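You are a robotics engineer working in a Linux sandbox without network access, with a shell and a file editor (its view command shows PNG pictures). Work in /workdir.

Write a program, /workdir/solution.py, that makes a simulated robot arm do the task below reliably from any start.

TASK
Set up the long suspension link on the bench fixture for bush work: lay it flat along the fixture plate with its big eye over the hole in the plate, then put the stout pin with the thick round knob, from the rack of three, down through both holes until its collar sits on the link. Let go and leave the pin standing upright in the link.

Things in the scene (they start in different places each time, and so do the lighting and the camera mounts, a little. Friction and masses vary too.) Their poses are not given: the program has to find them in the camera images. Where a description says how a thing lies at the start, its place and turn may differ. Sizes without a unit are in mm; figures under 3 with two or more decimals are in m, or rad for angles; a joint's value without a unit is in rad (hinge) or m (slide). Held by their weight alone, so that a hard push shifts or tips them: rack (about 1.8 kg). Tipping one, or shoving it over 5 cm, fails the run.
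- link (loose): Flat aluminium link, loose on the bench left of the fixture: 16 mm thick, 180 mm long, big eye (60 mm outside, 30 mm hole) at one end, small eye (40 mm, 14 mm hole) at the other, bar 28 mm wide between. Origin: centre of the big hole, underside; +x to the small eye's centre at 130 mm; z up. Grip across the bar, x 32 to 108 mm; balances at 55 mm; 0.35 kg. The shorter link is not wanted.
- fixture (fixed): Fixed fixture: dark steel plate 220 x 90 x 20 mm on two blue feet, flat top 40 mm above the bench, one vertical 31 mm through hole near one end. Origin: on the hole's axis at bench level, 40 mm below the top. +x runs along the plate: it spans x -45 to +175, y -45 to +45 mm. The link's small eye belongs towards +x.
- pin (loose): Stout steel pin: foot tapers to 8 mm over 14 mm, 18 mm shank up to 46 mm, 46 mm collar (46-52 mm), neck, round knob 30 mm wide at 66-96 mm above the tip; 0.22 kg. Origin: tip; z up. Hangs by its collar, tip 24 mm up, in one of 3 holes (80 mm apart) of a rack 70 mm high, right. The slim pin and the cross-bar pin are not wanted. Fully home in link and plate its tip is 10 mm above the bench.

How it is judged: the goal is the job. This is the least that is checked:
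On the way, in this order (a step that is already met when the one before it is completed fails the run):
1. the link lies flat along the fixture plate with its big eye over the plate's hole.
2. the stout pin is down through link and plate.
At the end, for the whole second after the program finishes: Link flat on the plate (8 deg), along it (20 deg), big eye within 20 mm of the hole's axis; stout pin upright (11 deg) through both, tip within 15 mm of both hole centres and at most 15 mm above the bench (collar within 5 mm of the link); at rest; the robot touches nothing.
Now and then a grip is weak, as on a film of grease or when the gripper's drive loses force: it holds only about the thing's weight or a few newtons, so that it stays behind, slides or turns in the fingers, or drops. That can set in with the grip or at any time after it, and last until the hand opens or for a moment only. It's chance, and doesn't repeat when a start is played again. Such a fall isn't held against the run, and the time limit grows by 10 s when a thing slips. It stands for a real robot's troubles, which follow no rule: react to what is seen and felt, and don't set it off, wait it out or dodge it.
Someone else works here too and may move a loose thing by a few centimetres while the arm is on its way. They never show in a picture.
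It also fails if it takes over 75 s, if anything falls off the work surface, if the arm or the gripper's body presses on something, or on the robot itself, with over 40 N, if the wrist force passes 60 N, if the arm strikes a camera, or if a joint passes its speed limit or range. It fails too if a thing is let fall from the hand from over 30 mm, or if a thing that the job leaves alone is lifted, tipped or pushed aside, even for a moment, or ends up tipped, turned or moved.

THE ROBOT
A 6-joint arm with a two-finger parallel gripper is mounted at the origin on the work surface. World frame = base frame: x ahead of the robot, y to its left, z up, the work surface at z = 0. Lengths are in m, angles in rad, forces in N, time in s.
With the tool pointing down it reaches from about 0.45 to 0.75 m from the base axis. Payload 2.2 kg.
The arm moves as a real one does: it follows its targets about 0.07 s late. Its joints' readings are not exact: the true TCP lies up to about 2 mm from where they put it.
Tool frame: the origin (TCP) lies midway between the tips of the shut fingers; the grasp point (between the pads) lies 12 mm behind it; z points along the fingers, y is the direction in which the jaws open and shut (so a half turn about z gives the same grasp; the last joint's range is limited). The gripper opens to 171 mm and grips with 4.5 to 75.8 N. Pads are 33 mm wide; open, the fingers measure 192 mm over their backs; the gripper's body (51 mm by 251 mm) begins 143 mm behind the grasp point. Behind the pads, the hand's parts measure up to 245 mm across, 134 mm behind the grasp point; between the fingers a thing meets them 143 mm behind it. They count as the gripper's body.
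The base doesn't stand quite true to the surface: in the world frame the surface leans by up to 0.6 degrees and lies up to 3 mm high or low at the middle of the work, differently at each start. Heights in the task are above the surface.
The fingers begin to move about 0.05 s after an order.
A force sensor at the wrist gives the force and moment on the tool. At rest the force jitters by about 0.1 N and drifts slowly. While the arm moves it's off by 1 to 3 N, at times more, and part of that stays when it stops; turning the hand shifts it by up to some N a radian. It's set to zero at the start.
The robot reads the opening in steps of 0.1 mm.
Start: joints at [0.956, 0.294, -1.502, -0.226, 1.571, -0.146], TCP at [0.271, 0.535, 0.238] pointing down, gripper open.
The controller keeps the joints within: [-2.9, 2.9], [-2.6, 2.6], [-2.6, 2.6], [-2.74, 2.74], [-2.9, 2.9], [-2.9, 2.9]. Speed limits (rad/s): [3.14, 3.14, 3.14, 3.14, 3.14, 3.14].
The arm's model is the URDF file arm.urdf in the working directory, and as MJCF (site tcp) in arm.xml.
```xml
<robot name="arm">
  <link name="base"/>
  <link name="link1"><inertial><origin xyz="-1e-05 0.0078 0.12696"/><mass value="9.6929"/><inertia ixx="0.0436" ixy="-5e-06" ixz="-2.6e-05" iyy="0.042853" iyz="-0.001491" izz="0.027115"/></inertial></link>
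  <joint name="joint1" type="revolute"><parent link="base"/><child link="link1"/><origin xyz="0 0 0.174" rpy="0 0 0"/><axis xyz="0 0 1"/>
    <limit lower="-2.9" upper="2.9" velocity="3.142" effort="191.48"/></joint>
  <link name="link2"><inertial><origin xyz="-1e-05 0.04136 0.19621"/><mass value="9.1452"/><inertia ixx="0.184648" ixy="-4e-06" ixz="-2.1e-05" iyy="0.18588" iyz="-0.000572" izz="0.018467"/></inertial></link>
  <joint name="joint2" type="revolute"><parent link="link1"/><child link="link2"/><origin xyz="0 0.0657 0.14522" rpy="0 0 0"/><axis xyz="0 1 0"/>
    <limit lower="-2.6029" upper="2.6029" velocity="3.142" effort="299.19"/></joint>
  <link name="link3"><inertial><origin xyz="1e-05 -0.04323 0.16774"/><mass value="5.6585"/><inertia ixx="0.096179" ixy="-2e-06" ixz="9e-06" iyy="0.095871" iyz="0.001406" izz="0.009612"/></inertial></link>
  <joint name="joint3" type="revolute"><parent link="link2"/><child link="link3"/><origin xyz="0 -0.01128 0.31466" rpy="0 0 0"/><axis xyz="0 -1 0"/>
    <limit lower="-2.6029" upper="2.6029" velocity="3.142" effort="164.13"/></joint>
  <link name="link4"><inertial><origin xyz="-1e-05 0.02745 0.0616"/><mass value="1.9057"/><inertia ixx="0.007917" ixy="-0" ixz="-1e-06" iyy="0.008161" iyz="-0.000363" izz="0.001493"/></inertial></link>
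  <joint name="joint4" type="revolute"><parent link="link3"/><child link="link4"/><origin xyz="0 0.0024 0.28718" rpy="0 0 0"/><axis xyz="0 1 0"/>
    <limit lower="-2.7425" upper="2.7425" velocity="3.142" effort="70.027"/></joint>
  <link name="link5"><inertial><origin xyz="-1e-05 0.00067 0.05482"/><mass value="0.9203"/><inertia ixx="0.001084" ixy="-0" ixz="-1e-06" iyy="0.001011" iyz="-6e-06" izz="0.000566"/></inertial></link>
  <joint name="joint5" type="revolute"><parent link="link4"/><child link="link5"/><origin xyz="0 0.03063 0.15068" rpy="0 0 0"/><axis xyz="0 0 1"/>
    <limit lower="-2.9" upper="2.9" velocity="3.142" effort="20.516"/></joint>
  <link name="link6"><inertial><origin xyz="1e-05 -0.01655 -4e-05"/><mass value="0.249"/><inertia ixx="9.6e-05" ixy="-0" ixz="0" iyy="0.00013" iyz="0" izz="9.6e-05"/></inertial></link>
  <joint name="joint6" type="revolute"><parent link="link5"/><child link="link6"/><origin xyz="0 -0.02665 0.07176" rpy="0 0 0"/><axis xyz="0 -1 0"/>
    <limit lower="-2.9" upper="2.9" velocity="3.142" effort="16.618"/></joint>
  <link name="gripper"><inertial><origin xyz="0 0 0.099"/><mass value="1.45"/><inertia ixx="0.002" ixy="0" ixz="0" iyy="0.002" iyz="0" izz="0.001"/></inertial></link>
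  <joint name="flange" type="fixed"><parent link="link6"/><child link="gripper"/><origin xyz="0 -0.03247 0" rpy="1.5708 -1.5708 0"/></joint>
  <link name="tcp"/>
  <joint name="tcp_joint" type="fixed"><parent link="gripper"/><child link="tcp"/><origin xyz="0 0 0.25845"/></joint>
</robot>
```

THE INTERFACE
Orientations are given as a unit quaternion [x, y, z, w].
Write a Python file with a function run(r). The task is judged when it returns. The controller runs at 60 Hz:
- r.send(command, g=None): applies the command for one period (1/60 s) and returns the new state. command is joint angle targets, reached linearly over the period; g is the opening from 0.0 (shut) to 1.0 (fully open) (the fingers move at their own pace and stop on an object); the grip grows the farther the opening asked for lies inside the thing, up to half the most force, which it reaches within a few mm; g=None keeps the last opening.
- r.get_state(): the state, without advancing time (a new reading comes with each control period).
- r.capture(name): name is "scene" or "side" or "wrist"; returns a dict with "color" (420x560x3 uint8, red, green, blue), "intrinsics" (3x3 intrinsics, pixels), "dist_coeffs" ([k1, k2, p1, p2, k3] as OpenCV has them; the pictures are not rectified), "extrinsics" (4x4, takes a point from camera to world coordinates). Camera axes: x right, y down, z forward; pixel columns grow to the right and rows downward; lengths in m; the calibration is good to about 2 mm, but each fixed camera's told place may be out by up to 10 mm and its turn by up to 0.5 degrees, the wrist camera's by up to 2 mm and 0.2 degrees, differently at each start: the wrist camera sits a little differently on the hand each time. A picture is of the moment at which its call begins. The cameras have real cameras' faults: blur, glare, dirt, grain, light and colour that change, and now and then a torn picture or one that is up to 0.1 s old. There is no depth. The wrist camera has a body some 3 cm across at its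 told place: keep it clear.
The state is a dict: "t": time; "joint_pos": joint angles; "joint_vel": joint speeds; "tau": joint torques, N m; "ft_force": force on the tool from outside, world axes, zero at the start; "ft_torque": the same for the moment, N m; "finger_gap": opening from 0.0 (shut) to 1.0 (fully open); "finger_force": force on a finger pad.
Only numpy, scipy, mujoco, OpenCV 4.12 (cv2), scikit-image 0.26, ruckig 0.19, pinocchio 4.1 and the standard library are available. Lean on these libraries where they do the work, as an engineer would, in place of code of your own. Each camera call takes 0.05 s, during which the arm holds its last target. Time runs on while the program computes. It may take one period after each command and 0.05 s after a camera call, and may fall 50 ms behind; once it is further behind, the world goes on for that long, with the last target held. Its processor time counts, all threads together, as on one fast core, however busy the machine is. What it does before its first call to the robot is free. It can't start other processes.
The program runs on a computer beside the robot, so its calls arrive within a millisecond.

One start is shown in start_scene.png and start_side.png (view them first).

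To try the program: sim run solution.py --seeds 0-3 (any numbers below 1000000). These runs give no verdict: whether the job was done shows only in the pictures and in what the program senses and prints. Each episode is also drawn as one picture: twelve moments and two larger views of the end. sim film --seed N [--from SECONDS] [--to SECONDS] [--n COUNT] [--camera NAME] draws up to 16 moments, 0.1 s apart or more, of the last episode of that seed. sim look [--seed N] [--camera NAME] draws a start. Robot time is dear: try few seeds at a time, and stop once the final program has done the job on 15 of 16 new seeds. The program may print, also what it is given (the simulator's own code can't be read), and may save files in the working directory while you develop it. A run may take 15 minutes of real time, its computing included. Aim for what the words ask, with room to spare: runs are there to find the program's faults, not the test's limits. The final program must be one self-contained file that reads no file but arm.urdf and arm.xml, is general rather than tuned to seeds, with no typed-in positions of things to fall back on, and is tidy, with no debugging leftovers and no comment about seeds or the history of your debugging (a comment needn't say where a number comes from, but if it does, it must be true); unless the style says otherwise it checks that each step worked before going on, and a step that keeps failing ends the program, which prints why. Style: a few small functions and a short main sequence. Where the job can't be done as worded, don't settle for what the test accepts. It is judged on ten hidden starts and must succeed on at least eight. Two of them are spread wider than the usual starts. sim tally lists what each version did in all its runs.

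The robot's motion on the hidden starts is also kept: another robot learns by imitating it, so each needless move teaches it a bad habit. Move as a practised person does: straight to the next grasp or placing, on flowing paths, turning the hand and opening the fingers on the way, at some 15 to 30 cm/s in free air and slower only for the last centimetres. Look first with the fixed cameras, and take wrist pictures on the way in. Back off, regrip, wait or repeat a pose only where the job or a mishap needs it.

View /workdir/start_scene.png

View /workdir/start_side.png

```bash
cd /workdir; ls -la; cat arm.xml; sim --help; sim run --help; nproc
```

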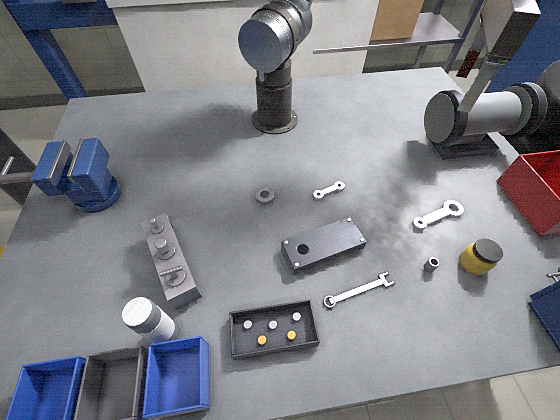

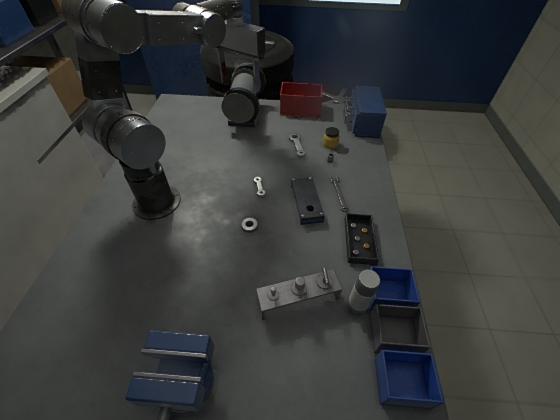

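```text
total 712
drwxr-xr-x  3 agent agent   4096 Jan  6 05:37 .
drwxr-xr-x 23 root  root    4096 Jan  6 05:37 ..
-rw-r--r--  1 agent agent   3069 Jan  1  1970 arm.urdf
-rw-r--r--  1 agent agent   2104 Jan  1  1970 arm.xml
drwxr-xr-x  2 agent agent   4096 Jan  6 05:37 pics
-rw-r--r--  1 agent agent 462171 Jan  1  1970 start_scene.png
-rw-r--r--  1 agent agent 244354 Jan  1  1970 start_side.png
<mujoco model="arm">
  <compiler angle="radian" eulerseq="XYZ"/>
  <worldbody>
    <body name="link1" pos="0 0 0.174" euler="0 0 0">
      <joint name="joint1" axis="0 0 1" range="-2.9 2.9" armature="3.21"/>
      <inertial pos="-1e-05 0.0078 0.12696" mass="9.6929" fullinertia="0.0436 0.042853 0.027115 -5e-06 -2.6e-05 -0.001491"/>
      <body name="link2" pos="0 0.0657 0.14522" euler="0 0 0">
        <joint name="joint2" axis="0 1 0" range="-2.6029 2.6029" armature="8.23"/>
        <inertial pos="-1e-05 0.04136 0.19621" mass="9.1452" fullinertia="0.184648 0.18588 0.018467 -4e-06 -2.1e-05 -0.000572"/>
        <body name="link3" pos="0 -0.01128 0.31466" euler="0 0 0">
          <joint name="joint3" axis="0 -1 0" range="-2.6029 2.6029" armature="2.84"/>
          <inertial pos="1e-05 -0.04323 0.16774" mass="5.6585" fullinertia="0.096179 0.095871 0.009612 -2e-06 9e-06 0.001406"/>
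          <body name="link4" pos="0 0.0024 0.28718" euler="0 0 0">
            <joint name="joint4" axis="0 1 0" range="-2.7425 2.7425" armature="0.636"/>
            <inertial pos="-1e-05 0.02745 0.0616" mass="1.9057" fullinertia="0.007917 0.008161 0.001493 -0 -1e-06 -0.000363"/>
            <body name="link5" pos="0 0.03063 0.15068" euler="0 0 0">
              <joint name="joint5" axis="0 0 1" range="-2.9 2.9" armature="0.142"/>
              <inertial pos="-1e-05 0.00067 0.05482" mass="0.9203" fullinertia="0.001084 0.001011 0.000566 -0 -1e-06 -6e-06"/>
              <body name="link6" pos="0 -0.02665 0.07176" euler="0 0 0">
                <joint name="joint6" axis="0 -1 0" range="-2.9 2.9" armature="0.0983"/>
                <inertial pos="1e-05 -0.01655 -4e-05" mass="0.249" fullinertia="9.6e-05 0.00013 9.6e-05 -0 0 0"/>
                <body name="gripper" pos="0 -0.03247 0" euler="1.5708 -1.5708 0">
                  <inertial pos="0 0 0.099" mass="1.45" diaginertia="0.002 0.002 0.001"/>
                  <site name="tcp" pos="0 0 0.25845"/>
                </body>
              </body>
            </body>
          </body>
        </body>
      </body>
    </body>
  </worldbody>
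</mujoco>usage: sim [-h] {run,look,film,tally} ...

positional arguments:
  {run,look,film,tally}

options:
  -h, --help            show this help message and exit
usage: sim run [-h] [--seeds SEEDS] [--film] program

positional arguments:
  program

options:
  -h, --help     show this help message and exit
  --seeds SEEDS
  --film
4
```

```bash
cd /workdir; mkdir -p data; cat > cap.py <<'E'
import pickle, os, numpy as np
def run(r):
    d={n:[r.capture(n) for _ in range(3)] for n in ("scene","side","wrist")}
    d['state']=r.get_state()
    k=int(abs(d['scene'][0]['extrinsics'][0][3])*1e7)%100000
    pickle.dump(d,open(f'data/cap_{k}.pkl','wb'))
    np.set_printoptions(precision=4,suppress=True)
    print(k)
    for n in ("scene","side","wrist"):
        c=d[n][0]; print(n,np.array(c['intrinsics']).ravel(),c['dist_coeffs']);print(np.array(c['extrinsics']))
    print(d['state'])
E
time sim run cap.py --seeds 0-1; ls data pics; sim look --help; sim film --help
```

```text
seed 0: ran (1.75 s)
  peaks (forces smoothed over 0.04 s; joint_speed as a share of its limit): {'wrist_N': 0.09, 'joint_speed': 0.0}
  printed:
    96334
    scene [294.6222   0.     279.5      0.     294.6222 209.5      0.       0.
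       1.    ] [ 0.003  -0.0001  0.      0.      0.    ]
    [[ 0.2572  0.7962 -0.5476  0.9696]
     [ 0.9663 -0.2044  0.1567 -0.1819]
     [ 0.0129 -0.5694 -0.8219  0.7513]
     [ 0.      0.      0.      1.    ]]
    side [307.7667   0.     283.56     0.     307.7667 205.7317   0.       0.
       1.    ] [0. 0. 0. 0. 0.]
    [[ 0.9986  0.0305 -0.043   0.5583]
     [ 0.0511 -0.7607  0.6471 -0.793 ]
     [-0.013  -0.6484 -0.7612  0.9287]
     [ 0.      0.      0.      1.    ]]
    wrist [380.4062   0.     282.0725   0.     380.4062 219.8338   0.       0.
       1.    ] [0.1531 0.     0.     0.     0.    ]
    [[ 0.8921 -0.4435 -0.0861  0.29  ]
     [-0.4517 -0.8759 -0.1694  0.5983]
     [-0.0003  0.19   -0.9818  0.4761]
     [ 0.      0.      0.      1.    ]]
    {'t': 0.45, 'joint_pos': array([ 0.9557,  0.2943, -1.5023, -0.2203,  1.5709, -0.1463]), 'joint_vel': array([-0.0007, -0.0003,  0.0016, -0.0006, -0.0002, -0.0003]), 'tau': array([ -0.0875, -46.5686,  30.3613,  -6.3303,  -0.0497,   0.0018]), 'ft_force': array([-0.0012, -0.1295,  0.1182]), 'ft_torque': array([-0.0033,  0.0083, -0.0033]), 'finger_force': 0.0, 'finger_gap': 0.99985999299965}
seed 1: ran (1.75 s)
  peaks (forces smoothed over 0.04 s; joint_speed as a share of its limit): {'wrist_N': 0.11, 'joint_speed': 0.0}
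  printed:
    15463
    scene [294.6222   0.     279.5      0.     294.6222 209.5      0.       0.
       1.    ] [ 0.003  -0.0001  0.      0.      0.    ]
    [[ 0.2532  0.8188 -0.5152  0.9615]
     [ 0.9674 -0.2201  0.1257 -0.1554]
     [-0.0105 -0.5302 -0.8478  0.7424]
     [ 0.      0.      0.      1.    ]]
    side [307.7667   0.     283.56     0.     307.7667 205.7317   0.       0.
       1.    ] [0. 0. 0. 0. 0.]
    [[ 0.9953  0.0623 -0.0744  0.5824]
     [ 0.0958 -0.7536  0.6503 -0.7903]
     [-0.0156 -0.6544 -0.756   0.9262]
     [ 0.      0.      0.      1.    ]]
    wrist [380.4062   0.     282.0725   0.     380.4062 219.8338   0.       0.
       1.    ] [0.1531 0.     0.     0.     0.    ]
    [[ 0.8922 -0.4425 -0.0906  0.2906]
     [-0.4517 -0.8747 -0.1756  0.5993]
     [-0.0015  0.1976 -0.9803  0.471 ]
     [ 0.      0.      0.      1.    ]]
    {'t': 0.45, 'joint_pos': array([ 0.9558,  0.3021, -1.5023, -0.2204,  1.571 , -0.1463]), 'joint_vel': array([-0.0011,  0.0002,  0.0004, -0.0001,  0.0006,  0.0013]), 'tau': array([ -0.444 , -43.5036,  30.3833,  -6.2785,  -0.0606,  -0.0009]), 'ft_force': array([-0.0199,  0.0948,  0.1639]), 'ft_torque': array([ 0.0032, -0.    ,  0.0002]), 'finger_force': 0.0, 'finger_gap': 0.99985999299965}
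2 run
data:
cap_15463.pkl
cap_96334.pkl

pics:
usage: sim look [-h] [--seed SEED] [--camera CAMERA]

options:
  -h, --help       show this help message and exit
  --seed SEED
  --camera CAMERA
usage: sim film [-h] [--seed SEED] [--from START] [--to STOP] [--n N]
                [--camera CAMERA]

options:
  -h, --help       show this help message and exit
  --seed SEED
  --from START
  --to STOP
  --n N
  --camera CAMERA

real	0m6.440s
user	0m0.024s
sys	0m0.012s
```

```bash
cd /workdir; rm data/*; cat > cap.py <<'E'
import pickle, os, numpy as np
def run(r):
    d={n:[r.capture(n) for _ in range(2)] for n in ("scene","side","wrist")}
    d['state']=r.get_state()
    k=int(abs(d['scene'][0]['extrinsics'][0][3])*1e7)%100000
    pickle.dump(d,open(f'data/cap_{k}.pkl','wb'))
    print("KEY",k)
E
sim run cap.py --seeds 0-23 > cap.log; python3 - <<'E'
import re,os
t=open('cap.log').read()
for s,k in re.findall(r'seed (\d+):.*?KEY (\d+)',t,re.S): os.rename(f'data/cap_{k}.pkl',f'data/s{s}.pkl')
import pickle,cv2,numpy as np
for n in ('scene','side','wrist'):
    ims=[pickle.load(open(f'data/s{s}.pkl','rb'))[n][0]['color'][...,::-1] for s in range(12)]
    cv2.imwrite(f'pics/m_{n}.png',np.vstack([np.hstack(ims[i:i+3]) for i in range(0,12,3)]))
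E
ls data pics
```

View /workdir/pics/m_scene.png

View /workdir/pics/m_side.png

View /workdir/pics/m_wrist.png

```text
data:
s0.pkl
s1.pkl
s10.pkl
s11.pkl
s12.pkl
s13.pkl
s14.pkl
s15.pkl
s16.pkl
s17.pkl
s18.pkl
s19.pkl
s2.pkl
s20.pkl
s21.pkl
s22.pkl
s23.pkl
s3.pkl
s4.pkl
s5.pkl
s6.pkl
s7.pkl
s8.pkl
s9.pkl

pics:
m_scene.png
m_side.png
m_wrist.png
```

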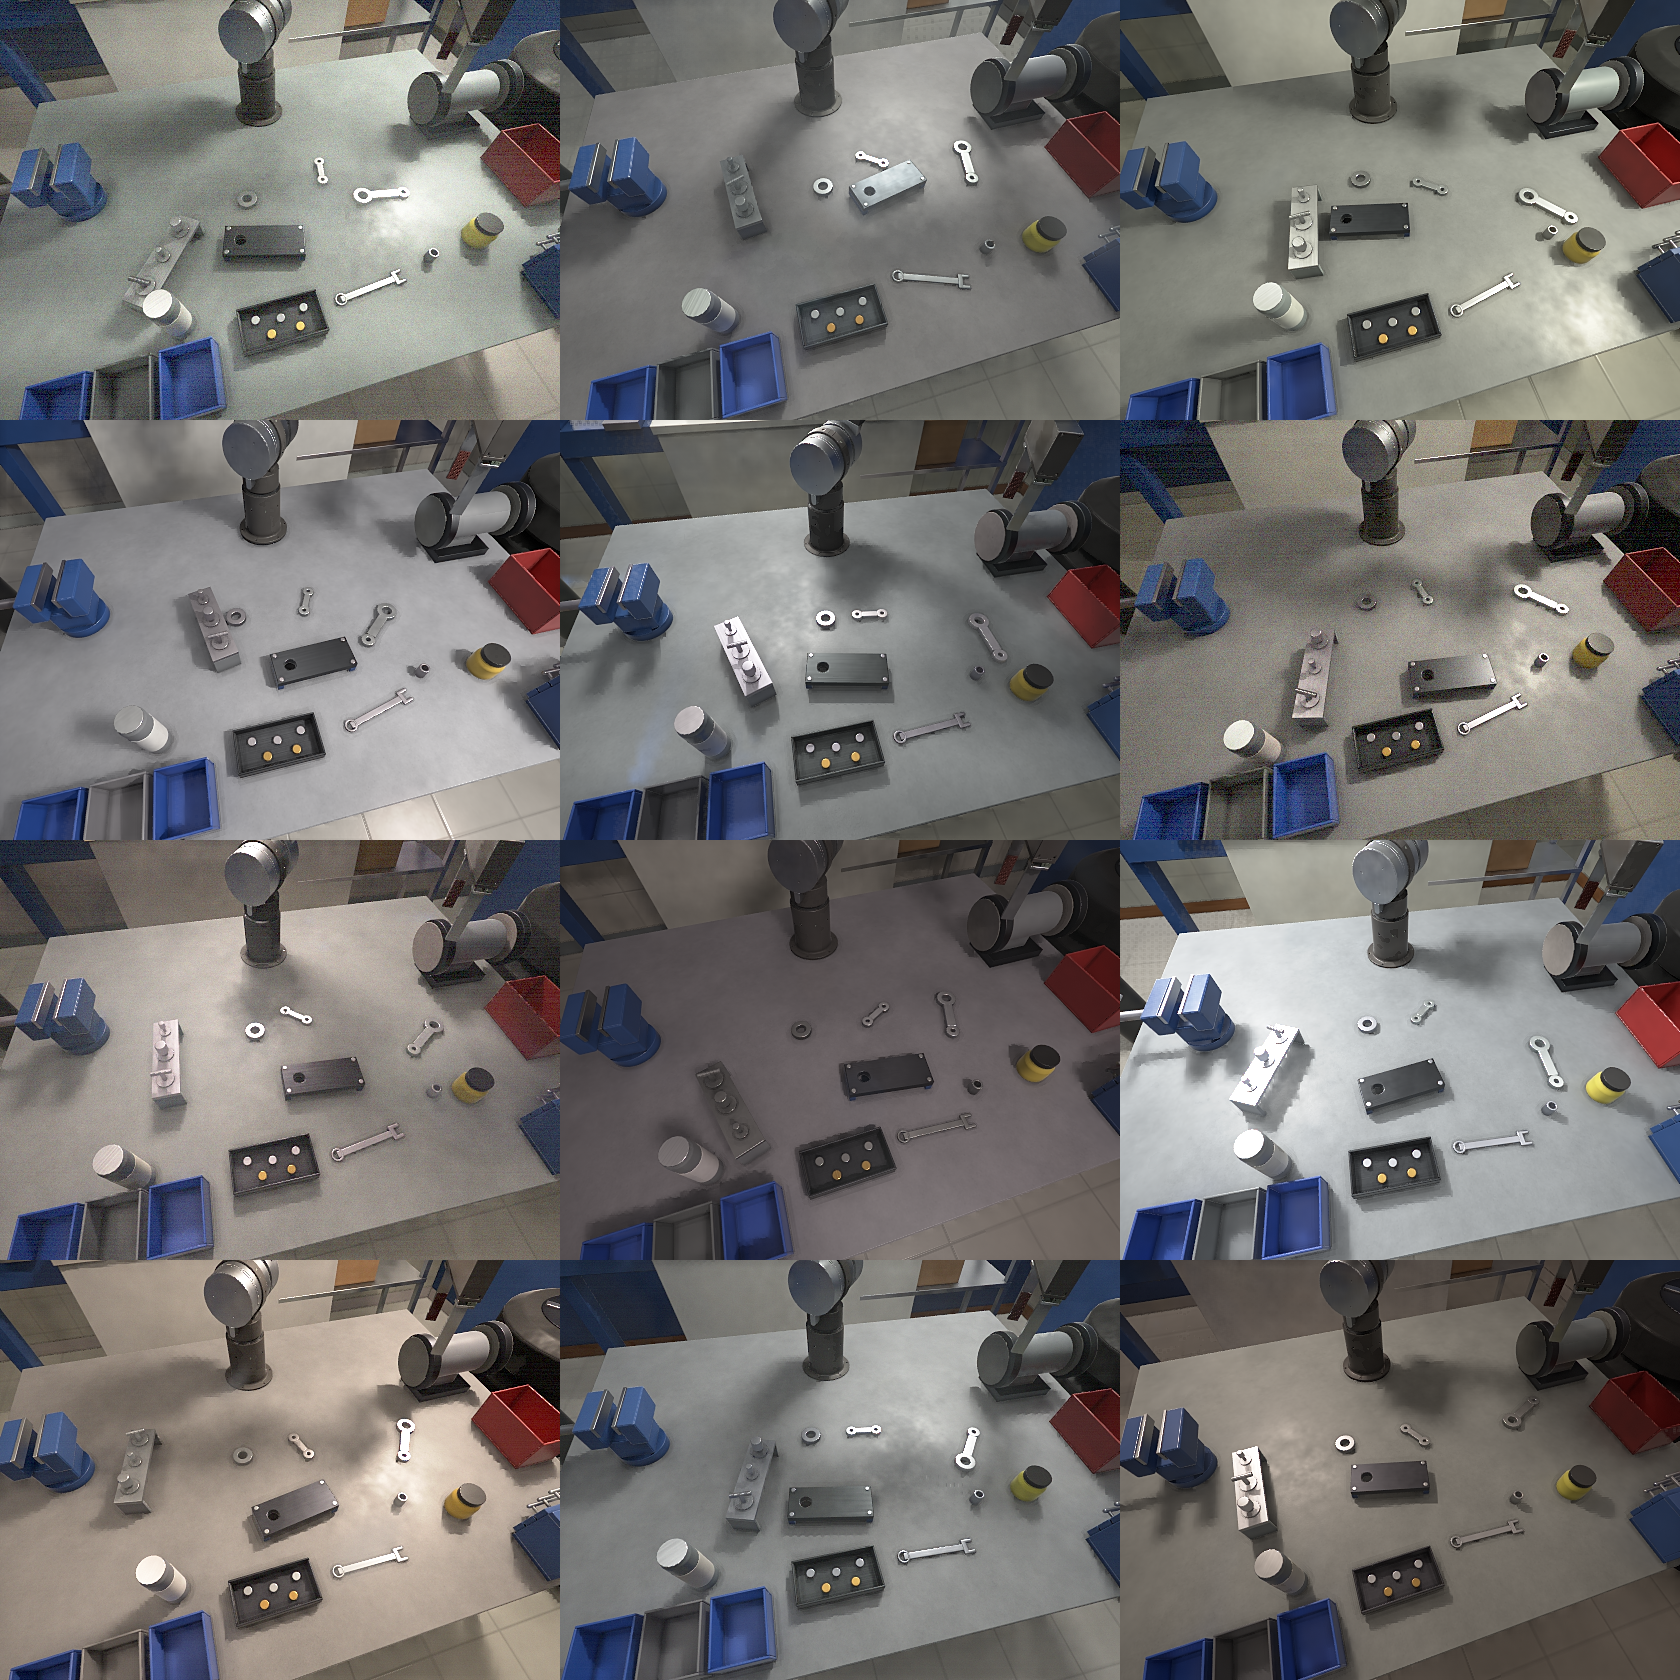

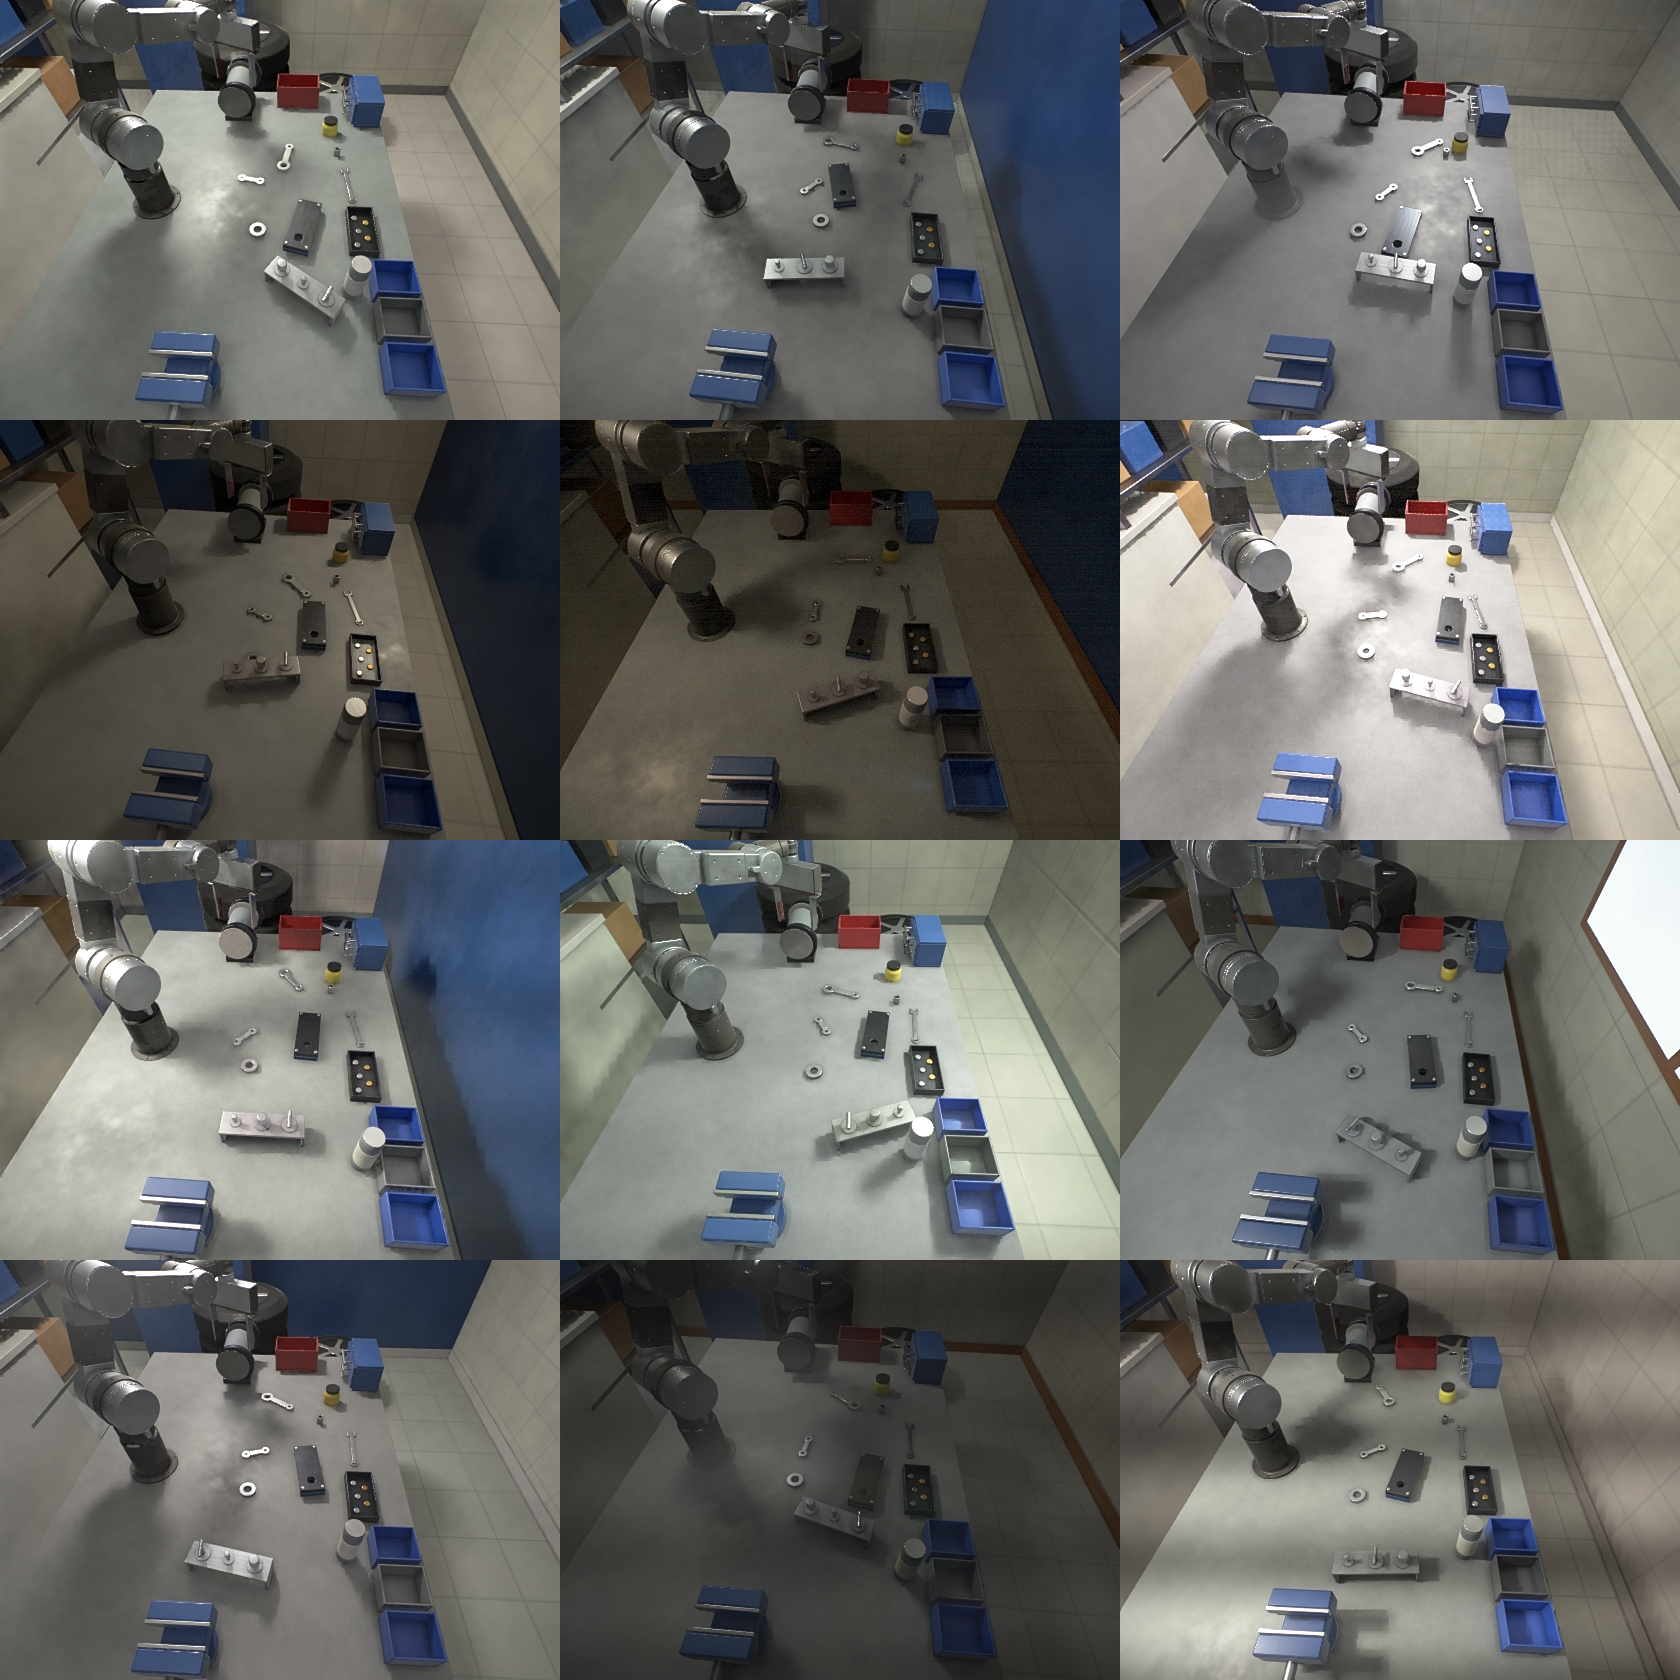

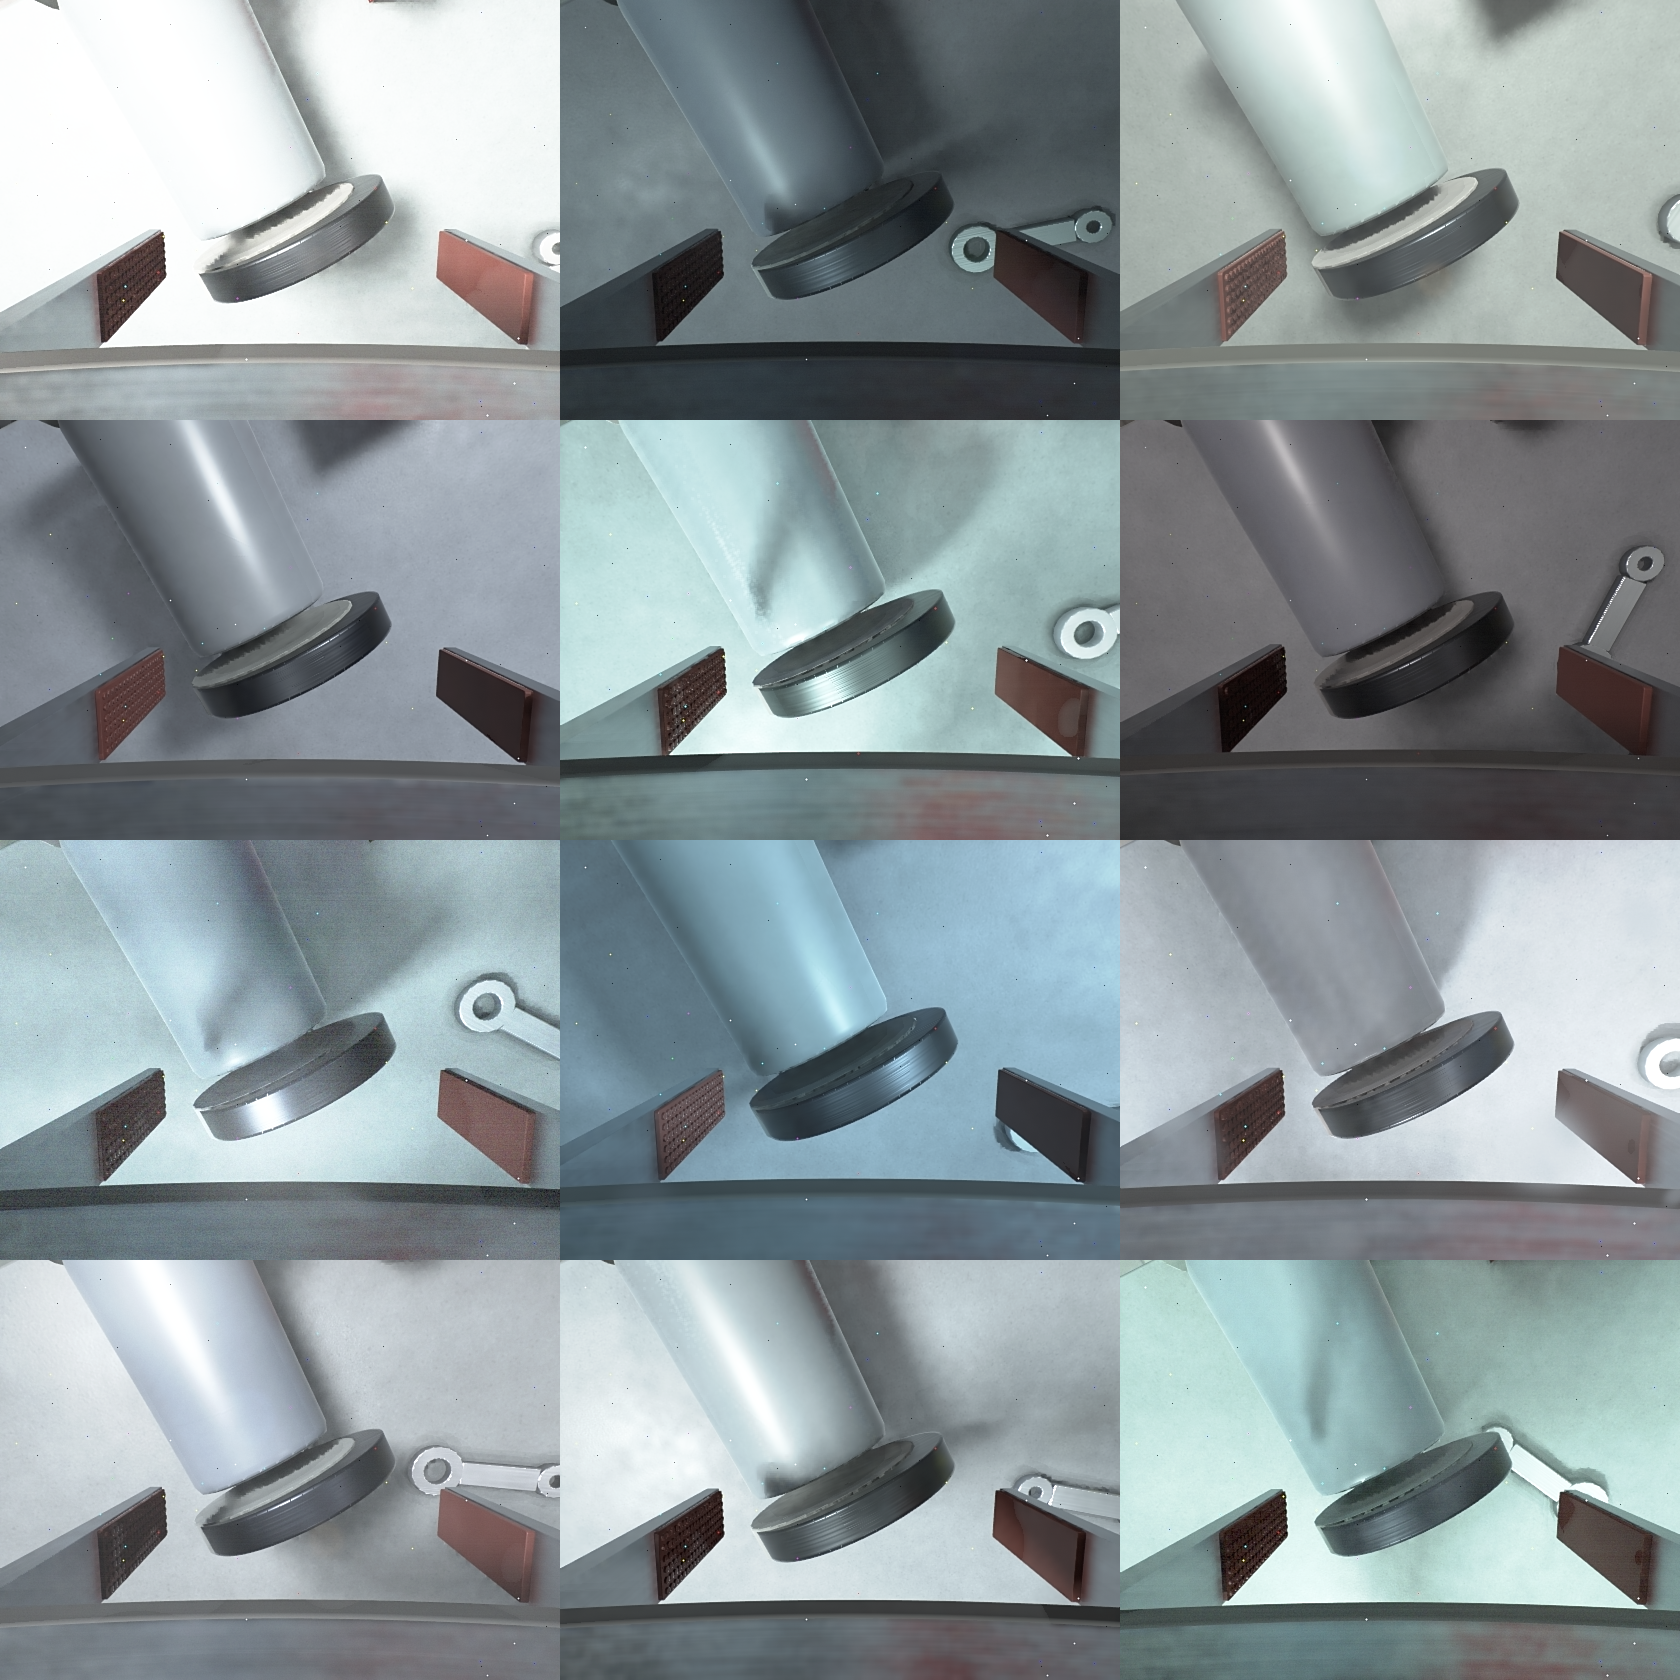

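```bash
cd /workdir; cat > dev.py <<'E'
import pickle,cv2,numpy as np
np.set_printoptions(precision=4,suppress=True,linewidth=160)
def load(s): return pickle.load(open(f'data/s{s}.pkl','rb'))
def proj(c,P):
    T=np.array(c['extrinsics']);K=np.array(c['intrinsics']);k=c['dist_coeffs']
    p=(P-T[:3,3])@T[:3,:3]; u=p[...,:2]/p[...,2:]; r=(u*u).sum(-1,keepdims=True)
    return u*(1+k[0]*r+k[1]*r*r)*[K[0,0],K[1,1]]+K[:2,2]
def ortho(c,z,x0,x1,y0,y1,res):
    X,Y=np.meshgrid(np.arange(x0,x1,res),np.arange(y0,y1,res),indexing='ij')
    u=proj(c,np.stack([X,Y,X*0+z],-1)).astype('f4')
    return cv2.remap(c['color'][...,::-1],u,None,cv2.INTER_CUBIC)
def grid(ims,n):
    ims=list(ims)
    while len(ims)%n: ims.append(ims[0]*0)
    return np.vstack([np.hstack(ims[i:i+n]) for i in range(0,len(ims),n)])
E
python3 - <<'E'
from dev import *
import mujoco
m=mujoco.MjModel.from_xml_path('arm.xml');d=mujoco.MjData(m)
for s in range(3):
    D=load(s); d.qpos[:]=D['state']['joint_pos'];mujoco.mj_forward(m,d)
    T=np.eye(4);T[:3,:3]=d.site_xmat[0].reshape(3,3);T[:3,3]=d.site_xpos[0]
    if s==0:print(T)
    print(np.linalg.inv(T)@D['wrist'][1]['extrinsics'])
cv2.imwrite('pics/a.png',grid([ortho(load(s)['scene'][0],0.03,.2,.9,-.55,.6,.003) for s in range(24)],4))
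cv2.imwrite('pics/b.png',grid([ortho(load(s)[n][0],0.07,.35,.75,-.4,-.1,.0007) for s in (6,11,4) for n in ('scene','side')],2))
E
```

View /workdir/pics/a.png

View /workdir/pics/b.png

```text
[[ 0.4518  0.8921 -0.0033  0.2701]
 [ 0.8921 -0.4518 -0.0044  0.5338]
 [-0.0054 -0.0009 -1.      0.2373]
 [ 0.      0.      0.      1.    ]]
[[ 0.0001 -0.9828 -0.1847  0.0652]
 [ 1.      0.      0.0006 -0.0116]
 [-0.0006 -0.1847  0.9828 -0.2392]
 [ 0.      0.      0.      1.    ]]
[[ 0.0001 -0.9828 -0.1848  0.0652]
 [ 1.      0.      0.0006 -0.0116]
 [-0.0006 -0.1848  0.9828 -0.2391]
 [ 0.      0.      0.      1.    ]]
[[ 0.0001 -0.9827 -0.1851  0.0651]
 [ 1.      0.      0.0005 -0.0116]
 [-0.0005 -0.1851  0.9827 -0.2389]
 [ 0.      0.      0.      1.    ]]
```

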